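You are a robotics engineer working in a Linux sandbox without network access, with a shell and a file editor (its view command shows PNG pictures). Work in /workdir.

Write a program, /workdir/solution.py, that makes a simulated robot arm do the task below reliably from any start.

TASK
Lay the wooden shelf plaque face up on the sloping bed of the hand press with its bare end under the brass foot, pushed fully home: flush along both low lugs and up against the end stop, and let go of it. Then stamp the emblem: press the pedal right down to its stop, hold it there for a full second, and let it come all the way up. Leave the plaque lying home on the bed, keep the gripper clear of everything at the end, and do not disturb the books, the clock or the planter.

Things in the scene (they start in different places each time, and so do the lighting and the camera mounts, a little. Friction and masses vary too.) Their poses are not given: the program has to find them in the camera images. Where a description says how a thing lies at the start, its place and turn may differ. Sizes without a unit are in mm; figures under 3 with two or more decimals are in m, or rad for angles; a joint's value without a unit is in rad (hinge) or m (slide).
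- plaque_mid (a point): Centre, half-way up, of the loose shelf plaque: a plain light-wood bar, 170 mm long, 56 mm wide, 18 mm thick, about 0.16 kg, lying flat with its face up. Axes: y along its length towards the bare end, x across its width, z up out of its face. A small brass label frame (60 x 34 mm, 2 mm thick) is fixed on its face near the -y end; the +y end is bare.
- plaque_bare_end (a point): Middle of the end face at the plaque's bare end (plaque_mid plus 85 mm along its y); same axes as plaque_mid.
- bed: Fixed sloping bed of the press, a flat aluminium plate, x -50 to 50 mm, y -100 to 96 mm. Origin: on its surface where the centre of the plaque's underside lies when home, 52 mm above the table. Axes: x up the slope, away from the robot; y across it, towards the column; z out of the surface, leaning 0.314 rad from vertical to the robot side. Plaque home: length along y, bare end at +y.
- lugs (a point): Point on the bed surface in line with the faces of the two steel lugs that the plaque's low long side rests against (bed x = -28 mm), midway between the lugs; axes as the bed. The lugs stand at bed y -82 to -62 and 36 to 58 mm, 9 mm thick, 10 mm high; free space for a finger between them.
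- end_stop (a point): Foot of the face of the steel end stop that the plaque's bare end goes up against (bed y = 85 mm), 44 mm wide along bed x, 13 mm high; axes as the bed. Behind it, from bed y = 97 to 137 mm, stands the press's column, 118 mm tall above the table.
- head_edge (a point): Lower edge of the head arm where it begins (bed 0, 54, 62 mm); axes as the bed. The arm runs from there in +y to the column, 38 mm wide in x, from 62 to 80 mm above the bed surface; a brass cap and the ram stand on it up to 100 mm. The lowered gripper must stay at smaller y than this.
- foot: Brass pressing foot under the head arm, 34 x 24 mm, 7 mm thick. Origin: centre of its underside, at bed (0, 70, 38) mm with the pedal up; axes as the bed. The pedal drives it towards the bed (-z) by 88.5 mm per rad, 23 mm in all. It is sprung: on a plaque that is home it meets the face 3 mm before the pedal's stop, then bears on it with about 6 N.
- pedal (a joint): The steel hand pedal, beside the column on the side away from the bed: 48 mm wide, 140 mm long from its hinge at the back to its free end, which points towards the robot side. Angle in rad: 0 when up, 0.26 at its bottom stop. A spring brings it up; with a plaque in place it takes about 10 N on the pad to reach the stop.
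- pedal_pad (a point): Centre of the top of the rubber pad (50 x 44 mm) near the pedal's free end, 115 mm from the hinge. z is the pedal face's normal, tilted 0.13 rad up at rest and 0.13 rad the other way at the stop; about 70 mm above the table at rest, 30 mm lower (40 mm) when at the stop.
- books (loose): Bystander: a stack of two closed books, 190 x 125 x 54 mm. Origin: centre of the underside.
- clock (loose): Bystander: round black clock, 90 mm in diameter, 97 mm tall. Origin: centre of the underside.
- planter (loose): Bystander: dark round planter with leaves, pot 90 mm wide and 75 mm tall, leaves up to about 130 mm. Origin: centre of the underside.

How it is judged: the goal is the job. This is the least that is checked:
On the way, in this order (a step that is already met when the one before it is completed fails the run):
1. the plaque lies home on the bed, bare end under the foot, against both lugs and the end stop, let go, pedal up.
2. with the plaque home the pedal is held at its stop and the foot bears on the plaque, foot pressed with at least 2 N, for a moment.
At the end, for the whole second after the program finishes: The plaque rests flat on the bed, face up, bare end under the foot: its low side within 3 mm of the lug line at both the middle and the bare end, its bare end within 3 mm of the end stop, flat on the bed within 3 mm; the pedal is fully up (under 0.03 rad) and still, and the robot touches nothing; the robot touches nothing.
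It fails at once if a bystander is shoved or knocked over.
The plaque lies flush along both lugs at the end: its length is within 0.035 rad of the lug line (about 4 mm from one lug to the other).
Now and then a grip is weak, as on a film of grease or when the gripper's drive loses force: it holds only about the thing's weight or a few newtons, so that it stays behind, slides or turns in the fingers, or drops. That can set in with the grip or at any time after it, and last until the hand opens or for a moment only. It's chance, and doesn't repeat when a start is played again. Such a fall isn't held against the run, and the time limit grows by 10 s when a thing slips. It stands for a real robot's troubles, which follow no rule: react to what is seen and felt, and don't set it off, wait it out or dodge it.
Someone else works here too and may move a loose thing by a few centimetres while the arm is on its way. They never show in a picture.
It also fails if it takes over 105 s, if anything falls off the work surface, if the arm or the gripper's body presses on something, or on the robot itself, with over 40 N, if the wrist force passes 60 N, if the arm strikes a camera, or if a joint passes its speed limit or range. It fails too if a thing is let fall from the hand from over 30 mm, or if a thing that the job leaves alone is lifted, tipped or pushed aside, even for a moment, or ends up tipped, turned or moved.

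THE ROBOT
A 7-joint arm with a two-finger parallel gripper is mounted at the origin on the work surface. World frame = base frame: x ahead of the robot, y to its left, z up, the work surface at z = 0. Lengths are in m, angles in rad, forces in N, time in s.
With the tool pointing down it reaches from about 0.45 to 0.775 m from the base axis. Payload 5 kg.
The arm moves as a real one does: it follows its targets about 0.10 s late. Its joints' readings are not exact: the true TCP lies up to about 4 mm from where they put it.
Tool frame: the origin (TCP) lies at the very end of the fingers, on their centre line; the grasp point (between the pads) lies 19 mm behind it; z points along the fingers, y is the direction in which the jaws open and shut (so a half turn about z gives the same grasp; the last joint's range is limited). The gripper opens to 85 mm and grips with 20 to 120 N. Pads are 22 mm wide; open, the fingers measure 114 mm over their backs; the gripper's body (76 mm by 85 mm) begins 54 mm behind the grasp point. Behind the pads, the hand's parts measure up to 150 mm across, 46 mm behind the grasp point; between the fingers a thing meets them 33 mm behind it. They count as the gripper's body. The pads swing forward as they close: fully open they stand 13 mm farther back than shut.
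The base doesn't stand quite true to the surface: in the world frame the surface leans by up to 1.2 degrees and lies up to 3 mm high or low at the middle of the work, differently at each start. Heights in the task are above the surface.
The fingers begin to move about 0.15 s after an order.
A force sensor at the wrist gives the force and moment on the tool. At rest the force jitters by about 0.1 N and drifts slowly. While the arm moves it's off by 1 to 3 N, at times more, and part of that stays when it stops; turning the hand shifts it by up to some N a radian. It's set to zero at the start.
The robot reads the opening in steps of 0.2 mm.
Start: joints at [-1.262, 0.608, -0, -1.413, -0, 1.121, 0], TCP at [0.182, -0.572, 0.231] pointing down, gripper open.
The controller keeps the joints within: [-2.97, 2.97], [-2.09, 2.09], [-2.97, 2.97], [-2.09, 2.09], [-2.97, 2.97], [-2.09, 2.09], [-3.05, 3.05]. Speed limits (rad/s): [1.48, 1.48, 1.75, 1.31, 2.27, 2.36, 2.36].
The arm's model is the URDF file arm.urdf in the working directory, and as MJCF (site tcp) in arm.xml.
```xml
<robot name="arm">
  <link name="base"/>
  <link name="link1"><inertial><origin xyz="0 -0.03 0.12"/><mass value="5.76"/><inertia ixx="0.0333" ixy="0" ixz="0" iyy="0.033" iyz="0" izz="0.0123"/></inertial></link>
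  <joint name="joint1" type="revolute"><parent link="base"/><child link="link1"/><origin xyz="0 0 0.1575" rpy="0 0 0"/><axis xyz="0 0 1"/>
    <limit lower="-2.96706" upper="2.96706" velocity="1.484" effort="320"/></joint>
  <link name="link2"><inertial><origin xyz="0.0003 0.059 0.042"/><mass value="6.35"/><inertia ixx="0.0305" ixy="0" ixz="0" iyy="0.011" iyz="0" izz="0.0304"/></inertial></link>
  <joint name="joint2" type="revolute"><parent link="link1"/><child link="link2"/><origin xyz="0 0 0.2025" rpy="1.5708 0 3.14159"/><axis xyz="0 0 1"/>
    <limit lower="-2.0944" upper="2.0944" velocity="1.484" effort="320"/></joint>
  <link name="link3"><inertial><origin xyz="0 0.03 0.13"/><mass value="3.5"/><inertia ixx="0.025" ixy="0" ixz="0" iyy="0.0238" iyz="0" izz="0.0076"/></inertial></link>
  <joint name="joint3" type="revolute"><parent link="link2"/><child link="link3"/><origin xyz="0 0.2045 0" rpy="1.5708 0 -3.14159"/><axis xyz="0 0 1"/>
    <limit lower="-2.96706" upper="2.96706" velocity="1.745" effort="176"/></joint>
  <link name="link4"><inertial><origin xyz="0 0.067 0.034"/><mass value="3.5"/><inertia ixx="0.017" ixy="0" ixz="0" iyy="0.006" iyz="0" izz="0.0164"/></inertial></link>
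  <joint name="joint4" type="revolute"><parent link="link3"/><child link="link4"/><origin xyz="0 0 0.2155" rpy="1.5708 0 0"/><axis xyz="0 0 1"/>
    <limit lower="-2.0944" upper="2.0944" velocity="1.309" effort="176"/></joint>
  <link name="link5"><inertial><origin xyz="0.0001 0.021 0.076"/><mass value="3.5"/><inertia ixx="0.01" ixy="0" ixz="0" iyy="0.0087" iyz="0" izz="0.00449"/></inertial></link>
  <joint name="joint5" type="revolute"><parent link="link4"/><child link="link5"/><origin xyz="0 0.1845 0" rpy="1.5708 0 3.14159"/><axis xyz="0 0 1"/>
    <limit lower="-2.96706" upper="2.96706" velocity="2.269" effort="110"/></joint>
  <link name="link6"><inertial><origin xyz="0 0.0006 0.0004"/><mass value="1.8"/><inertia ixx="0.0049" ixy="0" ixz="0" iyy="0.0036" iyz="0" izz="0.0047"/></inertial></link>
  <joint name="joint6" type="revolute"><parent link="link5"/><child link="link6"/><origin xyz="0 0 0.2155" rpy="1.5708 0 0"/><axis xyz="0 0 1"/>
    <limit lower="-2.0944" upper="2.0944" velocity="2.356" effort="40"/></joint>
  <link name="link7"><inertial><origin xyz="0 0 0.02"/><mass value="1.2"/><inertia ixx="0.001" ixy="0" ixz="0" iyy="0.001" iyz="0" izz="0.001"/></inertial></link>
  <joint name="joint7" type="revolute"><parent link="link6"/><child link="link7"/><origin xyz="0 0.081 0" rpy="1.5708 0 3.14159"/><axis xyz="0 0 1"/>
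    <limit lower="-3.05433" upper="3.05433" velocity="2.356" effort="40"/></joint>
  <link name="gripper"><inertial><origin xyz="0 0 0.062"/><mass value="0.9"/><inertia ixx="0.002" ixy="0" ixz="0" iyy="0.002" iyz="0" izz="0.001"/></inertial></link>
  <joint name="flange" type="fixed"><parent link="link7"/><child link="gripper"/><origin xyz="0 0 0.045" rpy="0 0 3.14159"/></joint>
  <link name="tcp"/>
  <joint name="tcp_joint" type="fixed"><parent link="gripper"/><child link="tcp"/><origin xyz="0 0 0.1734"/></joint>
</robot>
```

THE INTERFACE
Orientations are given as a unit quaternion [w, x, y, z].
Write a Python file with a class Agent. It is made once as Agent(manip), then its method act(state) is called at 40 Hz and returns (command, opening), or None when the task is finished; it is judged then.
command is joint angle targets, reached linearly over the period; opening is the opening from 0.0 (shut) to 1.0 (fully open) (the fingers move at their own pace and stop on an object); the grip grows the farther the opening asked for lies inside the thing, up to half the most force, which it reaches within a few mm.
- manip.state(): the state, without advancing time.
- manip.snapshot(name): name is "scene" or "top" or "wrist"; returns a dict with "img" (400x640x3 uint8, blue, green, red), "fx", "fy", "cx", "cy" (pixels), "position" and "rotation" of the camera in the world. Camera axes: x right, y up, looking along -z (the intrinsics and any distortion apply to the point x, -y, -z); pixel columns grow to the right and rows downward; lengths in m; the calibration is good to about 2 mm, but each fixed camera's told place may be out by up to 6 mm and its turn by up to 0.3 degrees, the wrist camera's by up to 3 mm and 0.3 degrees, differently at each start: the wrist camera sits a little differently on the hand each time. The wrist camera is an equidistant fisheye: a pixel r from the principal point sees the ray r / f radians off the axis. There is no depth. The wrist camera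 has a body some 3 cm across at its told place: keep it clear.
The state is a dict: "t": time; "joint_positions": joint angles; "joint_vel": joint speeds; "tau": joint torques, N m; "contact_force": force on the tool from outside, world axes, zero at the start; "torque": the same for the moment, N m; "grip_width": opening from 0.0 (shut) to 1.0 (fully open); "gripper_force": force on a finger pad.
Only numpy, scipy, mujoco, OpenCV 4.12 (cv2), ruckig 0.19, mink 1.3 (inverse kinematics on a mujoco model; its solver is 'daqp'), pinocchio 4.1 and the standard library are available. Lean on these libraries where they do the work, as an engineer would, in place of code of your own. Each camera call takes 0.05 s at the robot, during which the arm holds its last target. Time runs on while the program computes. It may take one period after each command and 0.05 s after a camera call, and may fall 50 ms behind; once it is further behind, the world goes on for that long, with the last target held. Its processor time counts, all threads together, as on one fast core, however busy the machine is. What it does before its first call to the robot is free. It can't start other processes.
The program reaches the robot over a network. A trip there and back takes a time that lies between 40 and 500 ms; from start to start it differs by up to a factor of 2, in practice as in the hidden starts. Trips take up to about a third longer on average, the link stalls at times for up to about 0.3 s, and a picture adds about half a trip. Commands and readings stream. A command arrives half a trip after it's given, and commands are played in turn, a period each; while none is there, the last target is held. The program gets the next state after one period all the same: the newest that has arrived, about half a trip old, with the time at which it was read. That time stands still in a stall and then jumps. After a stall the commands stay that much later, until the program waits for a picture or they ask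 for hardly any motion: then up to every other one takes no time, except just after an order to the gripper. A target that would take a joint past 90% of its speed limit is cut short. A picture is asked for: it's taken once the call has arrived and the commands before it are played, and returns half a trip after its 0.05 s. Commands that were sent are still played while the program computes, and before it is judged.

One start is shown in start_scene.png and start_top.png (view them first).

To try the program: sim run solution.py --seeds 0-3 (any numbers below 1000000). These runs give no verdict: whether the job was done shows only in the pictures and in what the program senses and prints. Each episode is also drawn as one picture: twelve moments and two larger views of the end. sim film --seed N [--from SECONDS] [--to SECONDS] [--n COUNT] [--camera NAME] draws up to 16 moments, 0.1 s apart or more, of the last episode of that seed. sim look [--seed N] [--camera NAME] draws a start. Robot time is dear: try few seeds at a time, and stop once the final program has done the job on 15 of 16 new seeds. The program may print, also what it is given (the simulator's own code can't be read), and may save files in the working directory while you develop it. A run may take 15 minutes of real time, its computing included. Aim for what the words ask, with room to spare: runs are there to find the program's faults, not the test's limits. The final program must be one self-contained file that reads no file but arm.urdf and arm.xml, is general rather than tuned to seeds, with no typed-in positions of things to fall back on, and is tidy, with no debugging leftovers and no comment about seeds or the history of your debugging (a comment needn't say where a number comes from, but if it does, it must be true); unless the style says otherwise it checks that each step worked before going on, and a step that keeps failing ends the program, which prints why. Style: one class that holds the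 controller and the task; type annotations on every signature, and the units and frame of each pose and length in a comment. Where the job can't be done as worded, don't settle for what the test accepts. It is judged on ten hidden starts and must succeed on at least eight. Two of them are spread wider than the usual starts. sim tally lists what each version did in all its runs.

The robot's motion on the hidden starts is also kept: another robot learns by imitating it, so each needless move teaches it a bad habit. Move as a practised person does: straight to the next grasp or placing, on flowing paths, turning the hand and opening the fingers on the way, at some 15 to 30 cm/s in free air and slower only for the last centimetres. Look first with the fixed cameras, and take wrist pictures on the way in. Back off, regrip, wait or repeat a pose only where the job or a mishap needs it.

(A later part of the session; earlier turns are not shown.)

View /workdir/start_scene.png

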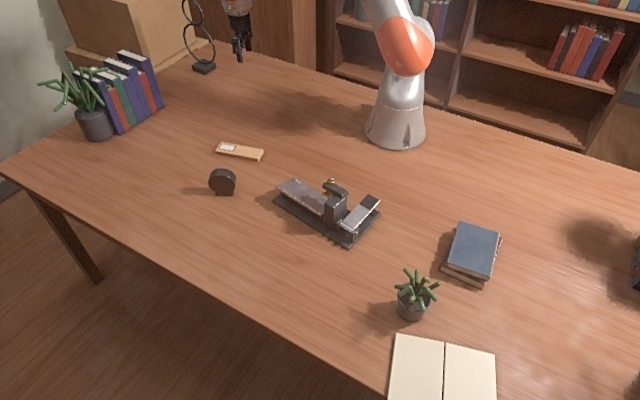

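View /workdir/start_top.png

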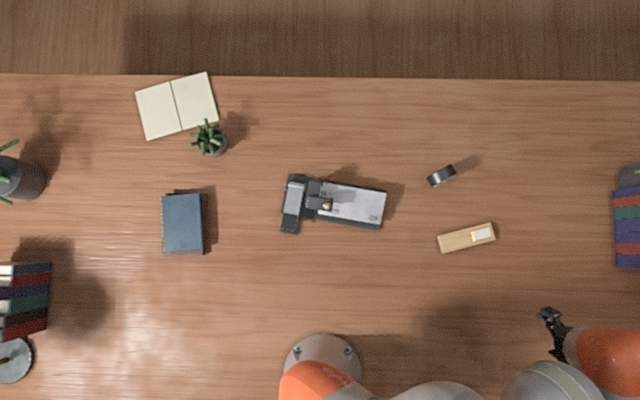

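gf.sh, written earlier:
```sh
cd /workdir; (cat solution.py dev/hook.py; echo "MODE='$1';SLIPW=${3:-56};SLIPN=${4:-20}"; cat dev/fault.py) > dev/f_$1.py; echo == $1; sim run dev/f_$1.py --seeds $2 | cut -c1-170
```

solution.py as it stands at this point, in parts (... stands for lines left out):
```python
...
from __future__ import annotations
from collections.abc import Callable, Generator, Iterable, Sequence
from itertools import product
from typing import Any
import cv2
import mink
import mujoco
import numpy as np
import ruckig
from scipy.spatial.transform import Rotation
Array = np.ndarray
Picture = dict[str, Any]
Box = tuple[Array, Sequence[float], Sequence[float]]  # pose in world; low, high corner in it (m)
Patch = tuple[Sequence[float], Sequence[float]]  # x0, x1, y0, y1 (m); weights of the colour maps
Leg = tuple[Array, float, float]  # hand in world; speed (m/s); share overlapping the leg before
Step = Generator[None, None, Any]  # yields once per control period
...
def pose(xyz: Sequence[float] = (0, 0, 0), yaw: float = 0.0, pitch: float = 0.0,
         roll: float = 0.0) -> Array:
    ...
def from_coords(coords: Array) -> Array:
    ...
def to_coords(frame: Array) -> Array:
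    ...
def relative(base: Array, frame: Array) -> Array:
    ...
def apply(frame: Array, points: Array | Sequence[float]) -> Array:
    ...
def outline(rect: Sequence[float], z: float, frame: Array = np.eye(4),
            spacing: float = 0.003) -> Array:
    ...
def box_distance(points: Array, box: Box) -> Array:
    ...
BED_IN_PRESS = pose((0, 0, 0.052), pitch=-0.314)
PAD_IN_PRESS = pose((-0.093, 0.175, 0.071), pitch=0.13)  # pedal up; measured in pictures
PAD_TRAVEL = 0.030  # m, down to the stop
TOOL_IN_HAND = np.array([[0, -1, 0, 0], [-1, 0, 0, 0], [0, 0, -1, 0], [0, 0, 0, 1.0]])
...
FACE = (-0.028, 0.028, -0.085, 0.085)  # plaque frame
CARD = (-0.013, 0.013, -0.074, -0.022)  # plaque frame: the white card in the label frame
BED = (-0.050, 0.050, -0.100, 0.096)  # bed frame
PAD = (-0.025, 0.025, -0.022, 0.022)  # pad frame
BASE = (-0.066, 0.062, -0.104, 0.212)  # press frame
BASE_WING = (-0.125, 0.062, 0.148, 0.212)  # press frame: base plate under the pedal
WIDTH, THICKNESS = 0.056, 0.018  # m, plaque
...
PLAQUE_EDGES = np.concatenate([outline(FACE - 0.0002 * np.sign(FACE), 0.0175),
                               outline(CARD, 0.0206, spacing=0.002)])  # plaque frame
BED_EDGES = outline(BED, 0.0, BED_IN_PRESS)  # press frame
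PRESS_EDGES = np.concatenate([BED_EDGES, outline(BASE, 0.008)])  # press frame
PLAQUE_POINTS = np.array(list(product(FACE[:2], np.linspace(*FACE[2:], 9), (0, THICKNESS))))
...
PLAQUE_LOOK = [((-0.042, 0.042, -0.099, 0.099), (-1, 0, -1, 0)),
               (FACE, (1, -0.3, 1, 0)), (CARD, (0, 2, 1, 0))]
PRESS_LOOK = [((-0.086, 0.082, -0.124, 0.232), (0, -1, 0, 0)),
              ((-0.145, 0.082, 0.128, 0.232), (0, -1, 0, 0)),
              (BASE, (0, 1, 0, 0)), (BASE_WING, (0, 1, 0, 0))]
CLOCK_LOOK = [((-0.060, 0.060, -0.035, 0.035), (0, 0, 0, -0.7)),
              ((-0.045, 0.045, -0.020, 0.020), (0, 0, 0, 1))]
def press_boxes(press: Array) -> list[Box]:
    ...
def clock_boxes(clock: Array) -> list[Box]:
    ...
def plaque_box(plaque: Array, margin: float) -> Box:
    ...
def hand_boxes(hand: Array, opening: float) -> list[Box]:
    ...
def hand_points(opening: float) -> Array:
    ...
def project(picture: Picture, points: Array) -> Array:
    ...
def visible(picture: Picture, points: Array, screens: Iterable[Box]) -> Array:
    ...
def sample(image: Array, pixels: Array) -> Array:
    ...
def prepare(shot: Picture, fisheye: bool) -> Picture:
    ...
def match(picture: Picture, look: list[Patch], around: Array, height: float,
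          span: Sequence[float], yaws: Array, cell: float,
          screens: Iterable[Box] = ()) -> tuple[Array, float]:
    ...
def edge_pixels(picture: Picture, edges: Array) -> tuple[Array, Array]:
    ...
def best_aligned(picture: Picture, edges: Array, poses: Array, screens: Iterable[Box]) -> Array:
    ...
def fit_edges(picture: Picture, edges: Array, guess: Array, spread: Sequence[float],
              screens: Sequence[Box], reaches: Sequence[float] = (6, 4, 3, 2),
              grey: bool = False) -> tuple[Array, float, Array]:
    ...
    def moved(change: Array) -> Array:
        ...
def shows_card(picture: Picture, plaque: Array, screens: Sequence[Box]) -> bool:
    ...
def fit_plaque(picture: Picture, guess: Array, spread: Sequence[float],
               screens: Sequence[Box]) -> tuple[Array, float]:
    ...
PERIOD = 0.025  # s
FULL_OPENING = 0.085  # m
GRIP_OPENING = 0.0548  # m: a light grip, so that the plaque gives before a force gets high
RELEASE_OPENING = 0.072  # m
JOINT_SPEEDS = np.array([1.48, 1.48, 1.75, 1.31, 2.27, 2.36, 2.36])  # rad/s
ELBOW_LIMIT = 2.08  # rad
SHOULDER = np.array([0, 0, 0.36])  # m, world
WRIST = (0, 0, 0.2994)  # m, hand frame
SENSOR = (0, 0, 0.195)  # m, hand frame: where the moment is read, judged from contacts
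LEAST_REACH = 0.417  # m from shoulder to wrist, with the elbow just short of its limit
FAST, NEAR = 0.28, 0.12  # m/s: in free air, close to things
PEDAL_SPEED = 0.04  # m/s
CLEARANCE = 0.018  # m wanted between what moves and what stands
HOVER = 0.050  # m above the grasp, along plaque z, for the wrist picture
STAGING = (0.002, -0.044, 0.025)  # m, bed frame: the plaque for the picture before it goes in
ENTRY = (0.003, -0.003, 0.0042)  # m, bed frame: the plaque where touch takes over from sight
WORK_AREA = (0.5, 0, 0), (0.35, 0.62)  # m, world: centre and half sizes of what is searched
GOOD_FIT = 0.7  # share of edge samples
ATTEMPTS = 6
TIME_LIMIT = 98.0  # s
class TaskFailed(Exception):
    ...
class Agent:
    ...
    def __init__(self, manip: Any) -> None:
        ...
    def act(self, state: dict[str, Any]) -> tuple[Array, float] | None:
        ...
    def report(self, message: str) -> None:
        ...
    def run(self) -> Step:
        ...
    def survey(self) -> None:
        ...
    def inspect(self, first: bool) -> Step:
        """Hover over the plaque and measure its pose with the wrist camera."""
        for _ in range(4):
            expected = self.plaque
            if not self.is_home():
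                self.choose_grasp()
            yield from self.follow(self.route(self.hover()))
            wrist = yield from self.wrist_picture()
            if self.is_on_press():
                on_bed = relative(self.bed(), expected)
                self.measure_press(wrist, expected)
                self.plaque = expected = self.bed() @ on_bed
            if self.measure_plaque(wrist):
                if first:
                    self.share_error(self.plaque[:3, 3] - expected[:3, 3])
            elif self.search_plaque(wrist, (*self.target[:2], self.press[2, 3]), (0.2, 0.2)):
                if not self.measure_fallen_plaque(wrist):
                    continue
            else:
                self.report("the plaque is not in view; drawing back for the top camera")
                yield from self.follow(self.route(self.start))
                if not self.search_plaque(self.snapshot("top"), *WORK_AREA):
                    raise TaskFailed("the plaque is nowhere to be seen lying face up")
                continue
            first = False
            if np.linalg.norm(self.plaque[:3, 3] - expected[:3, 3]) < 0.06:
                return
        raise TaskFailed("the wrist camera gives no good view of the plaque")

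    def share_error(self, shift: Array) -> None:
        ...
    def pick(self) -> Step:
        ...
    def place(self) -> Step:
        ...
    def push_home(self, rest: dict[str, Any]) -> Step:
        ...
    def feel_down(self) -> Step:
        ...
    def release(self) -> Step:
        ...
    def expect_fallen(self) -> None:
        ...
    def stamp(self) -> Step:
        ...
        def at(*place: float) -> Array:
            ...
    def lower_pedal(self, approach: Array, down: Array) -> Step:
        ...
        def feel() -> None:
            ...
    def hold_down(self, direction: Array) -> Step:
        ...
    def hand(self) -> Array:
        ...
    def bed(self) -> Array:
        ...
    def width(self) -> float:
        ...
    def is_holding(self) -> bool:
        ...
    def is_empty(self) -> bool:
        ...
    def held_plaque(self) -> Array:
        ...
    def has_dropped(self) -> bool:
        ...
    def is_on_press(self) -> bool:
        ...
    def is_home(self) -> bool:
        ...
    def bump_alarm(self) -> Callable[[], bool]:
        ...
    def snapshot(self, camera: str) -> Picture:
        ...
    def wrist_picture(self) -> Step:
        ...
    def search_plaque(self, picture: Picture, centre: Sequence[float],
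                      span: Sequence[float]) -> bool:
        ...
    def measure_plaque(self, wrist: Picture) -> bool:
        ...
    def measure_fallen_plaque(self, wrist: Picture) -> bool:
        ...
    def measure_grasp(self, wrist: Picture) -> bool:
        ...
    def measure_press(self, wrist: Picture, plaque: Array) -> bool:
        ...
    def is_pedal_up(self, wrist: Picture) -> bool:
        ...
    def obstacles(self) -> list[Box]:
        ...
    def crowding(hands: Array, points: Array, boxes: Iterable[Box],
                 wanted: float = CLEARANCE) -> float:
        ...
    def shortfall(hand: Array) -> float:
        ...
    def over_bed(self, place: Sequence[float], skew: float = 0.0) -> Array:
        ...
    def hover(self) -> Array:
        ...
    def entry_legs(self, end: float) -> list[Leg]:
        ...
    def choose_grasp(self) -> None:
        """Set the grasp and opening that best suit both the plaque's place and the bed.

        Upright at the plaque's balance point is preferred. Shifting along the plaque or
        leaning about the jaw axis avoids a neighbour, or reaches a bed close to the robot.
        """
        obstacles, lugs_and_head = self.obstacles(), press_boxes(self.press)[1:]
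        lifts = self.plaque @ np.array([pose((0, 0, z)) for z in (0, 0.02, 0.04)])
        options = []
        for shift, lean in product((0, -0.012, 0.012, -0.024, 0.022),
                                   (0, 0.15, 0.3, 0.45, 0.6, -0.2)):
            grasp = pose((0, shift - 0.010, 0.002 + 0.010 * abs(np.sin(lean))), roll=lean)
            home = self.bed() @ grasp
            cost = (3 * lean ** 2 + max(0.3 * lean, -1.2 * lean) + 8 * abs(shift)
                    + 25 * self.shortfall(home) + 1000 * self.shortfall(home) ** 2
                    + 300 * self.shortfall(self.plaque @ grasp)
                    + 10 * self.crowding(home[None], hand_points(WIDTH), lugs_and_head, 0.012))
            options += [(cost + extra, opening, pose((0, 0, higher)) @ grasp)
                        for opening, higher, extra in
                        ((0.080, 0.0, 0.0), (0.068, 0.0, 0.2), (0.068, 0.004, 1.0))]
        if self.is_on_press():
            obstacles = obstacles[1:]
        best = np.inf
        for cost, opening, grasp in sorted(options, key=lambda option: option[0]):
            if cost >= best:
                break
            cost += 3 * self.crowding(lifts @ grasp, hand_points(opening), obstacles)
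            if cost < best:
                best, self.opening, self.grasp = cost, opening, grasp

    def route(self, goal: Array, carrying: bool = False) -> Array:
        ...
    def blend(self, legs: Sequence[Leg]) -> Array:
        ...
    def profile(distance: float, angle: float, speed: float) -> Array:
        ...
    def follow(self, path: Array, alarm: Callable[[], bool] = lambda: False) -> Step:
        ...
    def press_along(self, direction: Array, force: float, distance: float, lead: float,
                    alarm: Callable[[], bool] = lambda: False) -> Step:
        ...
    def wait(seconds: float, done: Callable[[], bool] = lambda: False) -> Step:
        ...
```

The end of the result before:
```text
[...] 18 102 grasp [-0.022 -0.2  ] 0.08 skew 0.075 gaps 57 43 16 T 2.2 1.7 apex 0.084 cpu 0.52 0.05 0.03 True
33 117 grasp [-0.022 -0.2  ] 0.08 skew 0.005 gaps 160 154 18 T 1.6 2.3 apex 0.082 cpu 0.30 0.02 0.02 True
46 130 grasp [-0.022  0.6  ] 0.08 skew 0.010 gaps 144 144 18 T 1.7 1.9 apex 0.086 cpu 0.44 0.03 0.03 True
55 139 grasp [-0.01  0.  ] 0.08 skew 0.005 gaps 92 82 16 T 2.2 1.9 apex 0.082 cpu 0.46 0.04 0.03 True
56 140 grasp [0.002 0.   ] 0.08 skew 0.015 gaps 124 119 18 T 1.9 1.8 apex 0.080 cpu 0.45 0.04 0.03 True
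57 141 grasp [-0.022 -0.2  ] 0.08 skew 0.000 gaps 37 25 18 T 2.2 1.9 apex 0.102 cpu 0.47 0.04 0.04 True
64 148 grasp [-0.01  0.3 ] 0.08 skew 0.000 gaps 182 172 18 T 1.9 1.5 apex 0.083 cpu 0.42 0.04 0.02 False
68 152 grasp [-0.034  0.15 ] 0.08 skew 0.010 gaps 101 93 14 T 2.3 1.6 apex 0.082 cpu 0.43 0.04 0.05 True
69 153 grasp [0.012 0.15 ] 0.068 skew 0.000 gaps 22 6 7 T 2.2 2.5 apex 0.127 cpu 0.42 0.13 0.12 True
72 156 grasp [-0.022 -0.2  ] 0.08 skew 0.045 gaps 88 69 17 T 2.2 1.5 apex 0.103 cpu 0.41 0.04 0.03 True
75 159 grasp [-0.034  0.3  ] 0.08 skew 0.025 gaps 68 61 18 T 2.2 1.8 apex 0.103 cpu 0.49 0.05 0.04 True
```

```bash
cd /workdir; python - <<'E'
exec(open('dev/ed.py').read())
rep('cost = (3 * lean ** 2 + max','cost = (3 * lean ** 2 + 5 * lean ** 4 + max')
rep('if not self.measure_fallen_plaque(wrist):','if not (self.measure_plaque(wrist) or self.measure_fallen_plaque(wrist)):')
save()
E
(bash dev/gf.sh lug 27 > /tmp/a &  bash dev/gf.sh behind 24 >/tmp/b & bash dev/gf.sh slip 12 55.85 7 > /tmp/c & wait); cat /tmp/a /tmp/b /tmp/c
```

```text
== lug
seed 27: ran (38.08 s, 1.27 s of it while the program computed)
  peaks (forces smoothed over 0.04 s; joint_speed as a share of its limit): {'wrist_N': 30.92, 'joint_speed': 0.56}; upsets: ['plaque was moved 32 mm at 2.1 s']
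  printed:
    /workdir/data/run_1799217117300330143.pkl
      0.5 s  press [570.67 105.06 -93.82] plaque [ 522.01 -384.35 -391.59] clock [ 160.47  121.25 2391.59]
      3.6 s  plaque True [-37.54   4.4   -4.72 -35.53  -0.7    2.13] share 0.97 sd [0.14 0.17 0.49 5.62 5.64 1.74] fits 2
      7.3 s  FAULT lug
      8.6 s  the plaque has left the fingers
     10.4 s  plaque False [-0.  0. -0. -0.  0. -0.] share 0.38 sd [0.12 0.56 0.56 5.77 5.98 2.29] fits 2
     10.4 s  the plaque is not in view; drawing back for the top camera
     18.3 s  press True [ -3.13  -0.11   2.92 -13.62   0.7    4.26] share 0.97 sd [0.41 0.44 0.51 6.27 5.88 4.13] fits 1
     18.3 s  HOME False [ 0.  0.  0. -0.  0. -0.] share 0.73 sd [0.12 0.17 0.34 5.36 5.82 1.72] fits 3
     18.3 s  HOME False [-0. -0.  0.  0.  0. -0.] share 0.73 sd [0.12 0.17 0.34 5.35 5.81 1.72] fits 5
     18.3 s  fallen True [ -20.33  -47.51   55.33  150.03 -108.93   20.11] share 0.72 sd [ 0.38  0.33  0.53  7.03 11.71  2.68] fits 21
     22.8 s  grasp True [-10.   0.] d [ 2.7   0.22  0.11  2.33 -2.07 -0.1 ] w 55.3 f 24 share 0.91 sd [0.1  0.1  0.16 3.28 2.91 1.81] fits 1
     22.8 s  press True [-0.2   0.45 -0.04  0.62  0.05  0.27] share 0.98 sd [0.45 0.46 0.6  6.89 5.92 4.55] fits 2
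     26.0 s  pushed 2.30s F [ 4.79 -7.03  1.45] at [-0.86  0.3   4.47 -0.77 -0.24 -0.61]
     28.2 s  press True [-0.67  0.55  0.63  1.58 -0.04  9.17] share 1.00 sd [0.32 0.27 0.36 5.23 5.95 3.22] fits 1
     28.2 s  HOME True [-0.27  0.33  0.15 -4.7   0.51  8.65] share 0.99 sd [0.11 0.16 0.3  5.03 5.71 1.41] fits 2
     33.1 s  stop at [-94.69 178.06  41.3    0.01  -0.04   0.03]
     36.6 s  pad True [-0.06  1.52 -0.14  7.94  1.82 -0.15] share 1.00 sd [0.24 0.35 1.07 9.88 9.82 8.1 ] fits 1
     36.6 s  stamped; the pedal is up and the hand is clear
seed 27 drawn, picture: /workdir/pics/film_48_27.png
1 run
== behind
seed 24: ran (27.68 s, 0.64 s of it while the program computed)
  peaks (forces smoothed over 0.04 s; joint_speed as a share of its limit): {'wrist_N': 35.16, 'joint_speed': 0.73}; upsets: ['plaque was moved 35 mm at 2.1 s']
  printed:
    /workdir/data/run_1799217117361697859.pkl
      0.4 s  press [474.4   19.42  -8.6 ] plaque [ 345.66 -246.41 -641.59] clock None
      3.4 s  plaque False [-0.  0.  0. -0.  0.  0.] share 0.58 sd [0.11 0.23 0.3  2.63 5.4  1.48] fits 2
      3.4 s  plaque True [  0.77   1.01  -7.8  -18.62  -0.06  27.58] share 0.89 sd [0.1  0.18 0.25 2.83 5.32 1.18] fits 4
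      5.4 s  FAULT behind
      6.5 s  the plaque has left the fingers
      8.4 s  plaque True [  3.1  -20.71  -8.86 -41.31  -1.42  16.21] share 0.96 sd [0.1  0.24 0.26 2.43 5.16 1.21] fits 2
     12.5 s  grasp True [-34. 450.] d [-1.59 -0.17  0.37 -4.45 -2.37  2.37] w 55.1 f 21 share 0.90 sd [0.1  0.16 0.15 2.21 2.75 1.68] fits 1
     12.5 s  press True [  9.9  -10.65  -1.38  -1.27  -2.91  17.92] share 0.98 sd [0.34 0.37 0.31 3.08 4.82 2.83] fits 2
     17.0 s  pushed 3.28s F [ 5.61 -5.7  -0.33] at [-1.02 -0.66  0.02 -7.02 -0.69 -1.73]
     19.1 s  press True [ 0.13 -0.05 -0.14 -2.95 -5.38  2.31] share 0.95 sd [0.21 0.25 0.2  2.13 4.37 1.47] fits 1
     19.1 s  HOME True [-0.65  1.15 -0.4  -0.51  0.74 -1.09] share 0.93 sd [0.1  0.28 0.25 2.25 5.02 1.38] fits 2
     23.0 s  stop at [-94.85 177.95  41.09  -0.01   0.28  -0.14]
     26.2 s  pad True [ 1.15  0.85 -1.05 -6.21  0.6  -0.61] share 0.93 sd [0.23 0.35 1.04 9.89 9.82 7.95] fits 1
     26.2 s  stamped; the pedal is up and the hand is clear
seed 24 drawn, picture: /workdir/pics/film_50_24.png
1 run
== slip
seed 12: ran (26.63 s, 0.49 s of it while the program computed)
  peaks (forces smoothed over 0.04 s; joint_speed as a share of its limit): {'wrist_N': 32.16, 'joint_speed': 0.68}
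  printed:
    /workdir/data/run_1799217117300911656.pkl
      0.3 s  press [ 553.6    10.93 -169.26] plaque [ 540.   -300.   -291.59] clock [ 104.12  -40.5  2091.59]
      3.4 s  plaque True [  2.23  -7.35   5.05 -49.72  -2.72  -2.96] share 0.95 sd [0.1  0.29 0.25 2.24 5.1  1.25] fits 1
      5.6 s  FAULT slip
      6.6 s  the plaque has left the fingers
      8.3 s  plaque True [   5.31  -56.84    2.51 -107.41   -5.62   -0.88] share 1.00 sd [0.1  0.09 0.21 3.31 5.36 1.1 ] fits 2
     12.4 s  grasp True [-10.   0.] d [ 0.1   0.38  0.16 -0.02  0.49 -0.95] w 55.1 f 20 share 0.88 sd [0.1  0.1  0.16 3.19 2.89 1.69] fits 1
     12.4 s  press True [ 1.73 -1.83  1.9  -5.62 -0.75  2.16] share 1.00 sd [0.46 0.46 0.6  6.91 5.93 4.63] fits 2
     16.1 s  pushed 2.70s F [  5.53 -10.25   4.25] at [-1.59  0.52  0.5  -0.74 -0.53 -0.81]
     17.9 s  press True [-0.59  0.48 -0.19 -3.35  1.11  1.86] share 1.00 sd [0.31 0.18 0.28 3.55 5.84 2.14] fits 1
     17.9 s  HOME True [-0.1   0.73 -1.07  1.71 -5.56  9.68] share 0.98 sd [0.11 0.16 0.3  4.95 5.69 1.35] fits 2
     21.9 s  stop at [-94.74 177.92  33.7   -0.08   0.12  -0.17]
     25.2 s  pad True [ 1.68  1.8  -5.2  -5.31  0.37 -0.53] share 0.95 sd [0.28 0.37 1.18 9.9  9.85 8.65] fits 1
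     25.2 s  stamped; the pedal is up and the hand is clear
seed 12 drawn, picture: /workdir/pics/film_49_12.png
1 run
```

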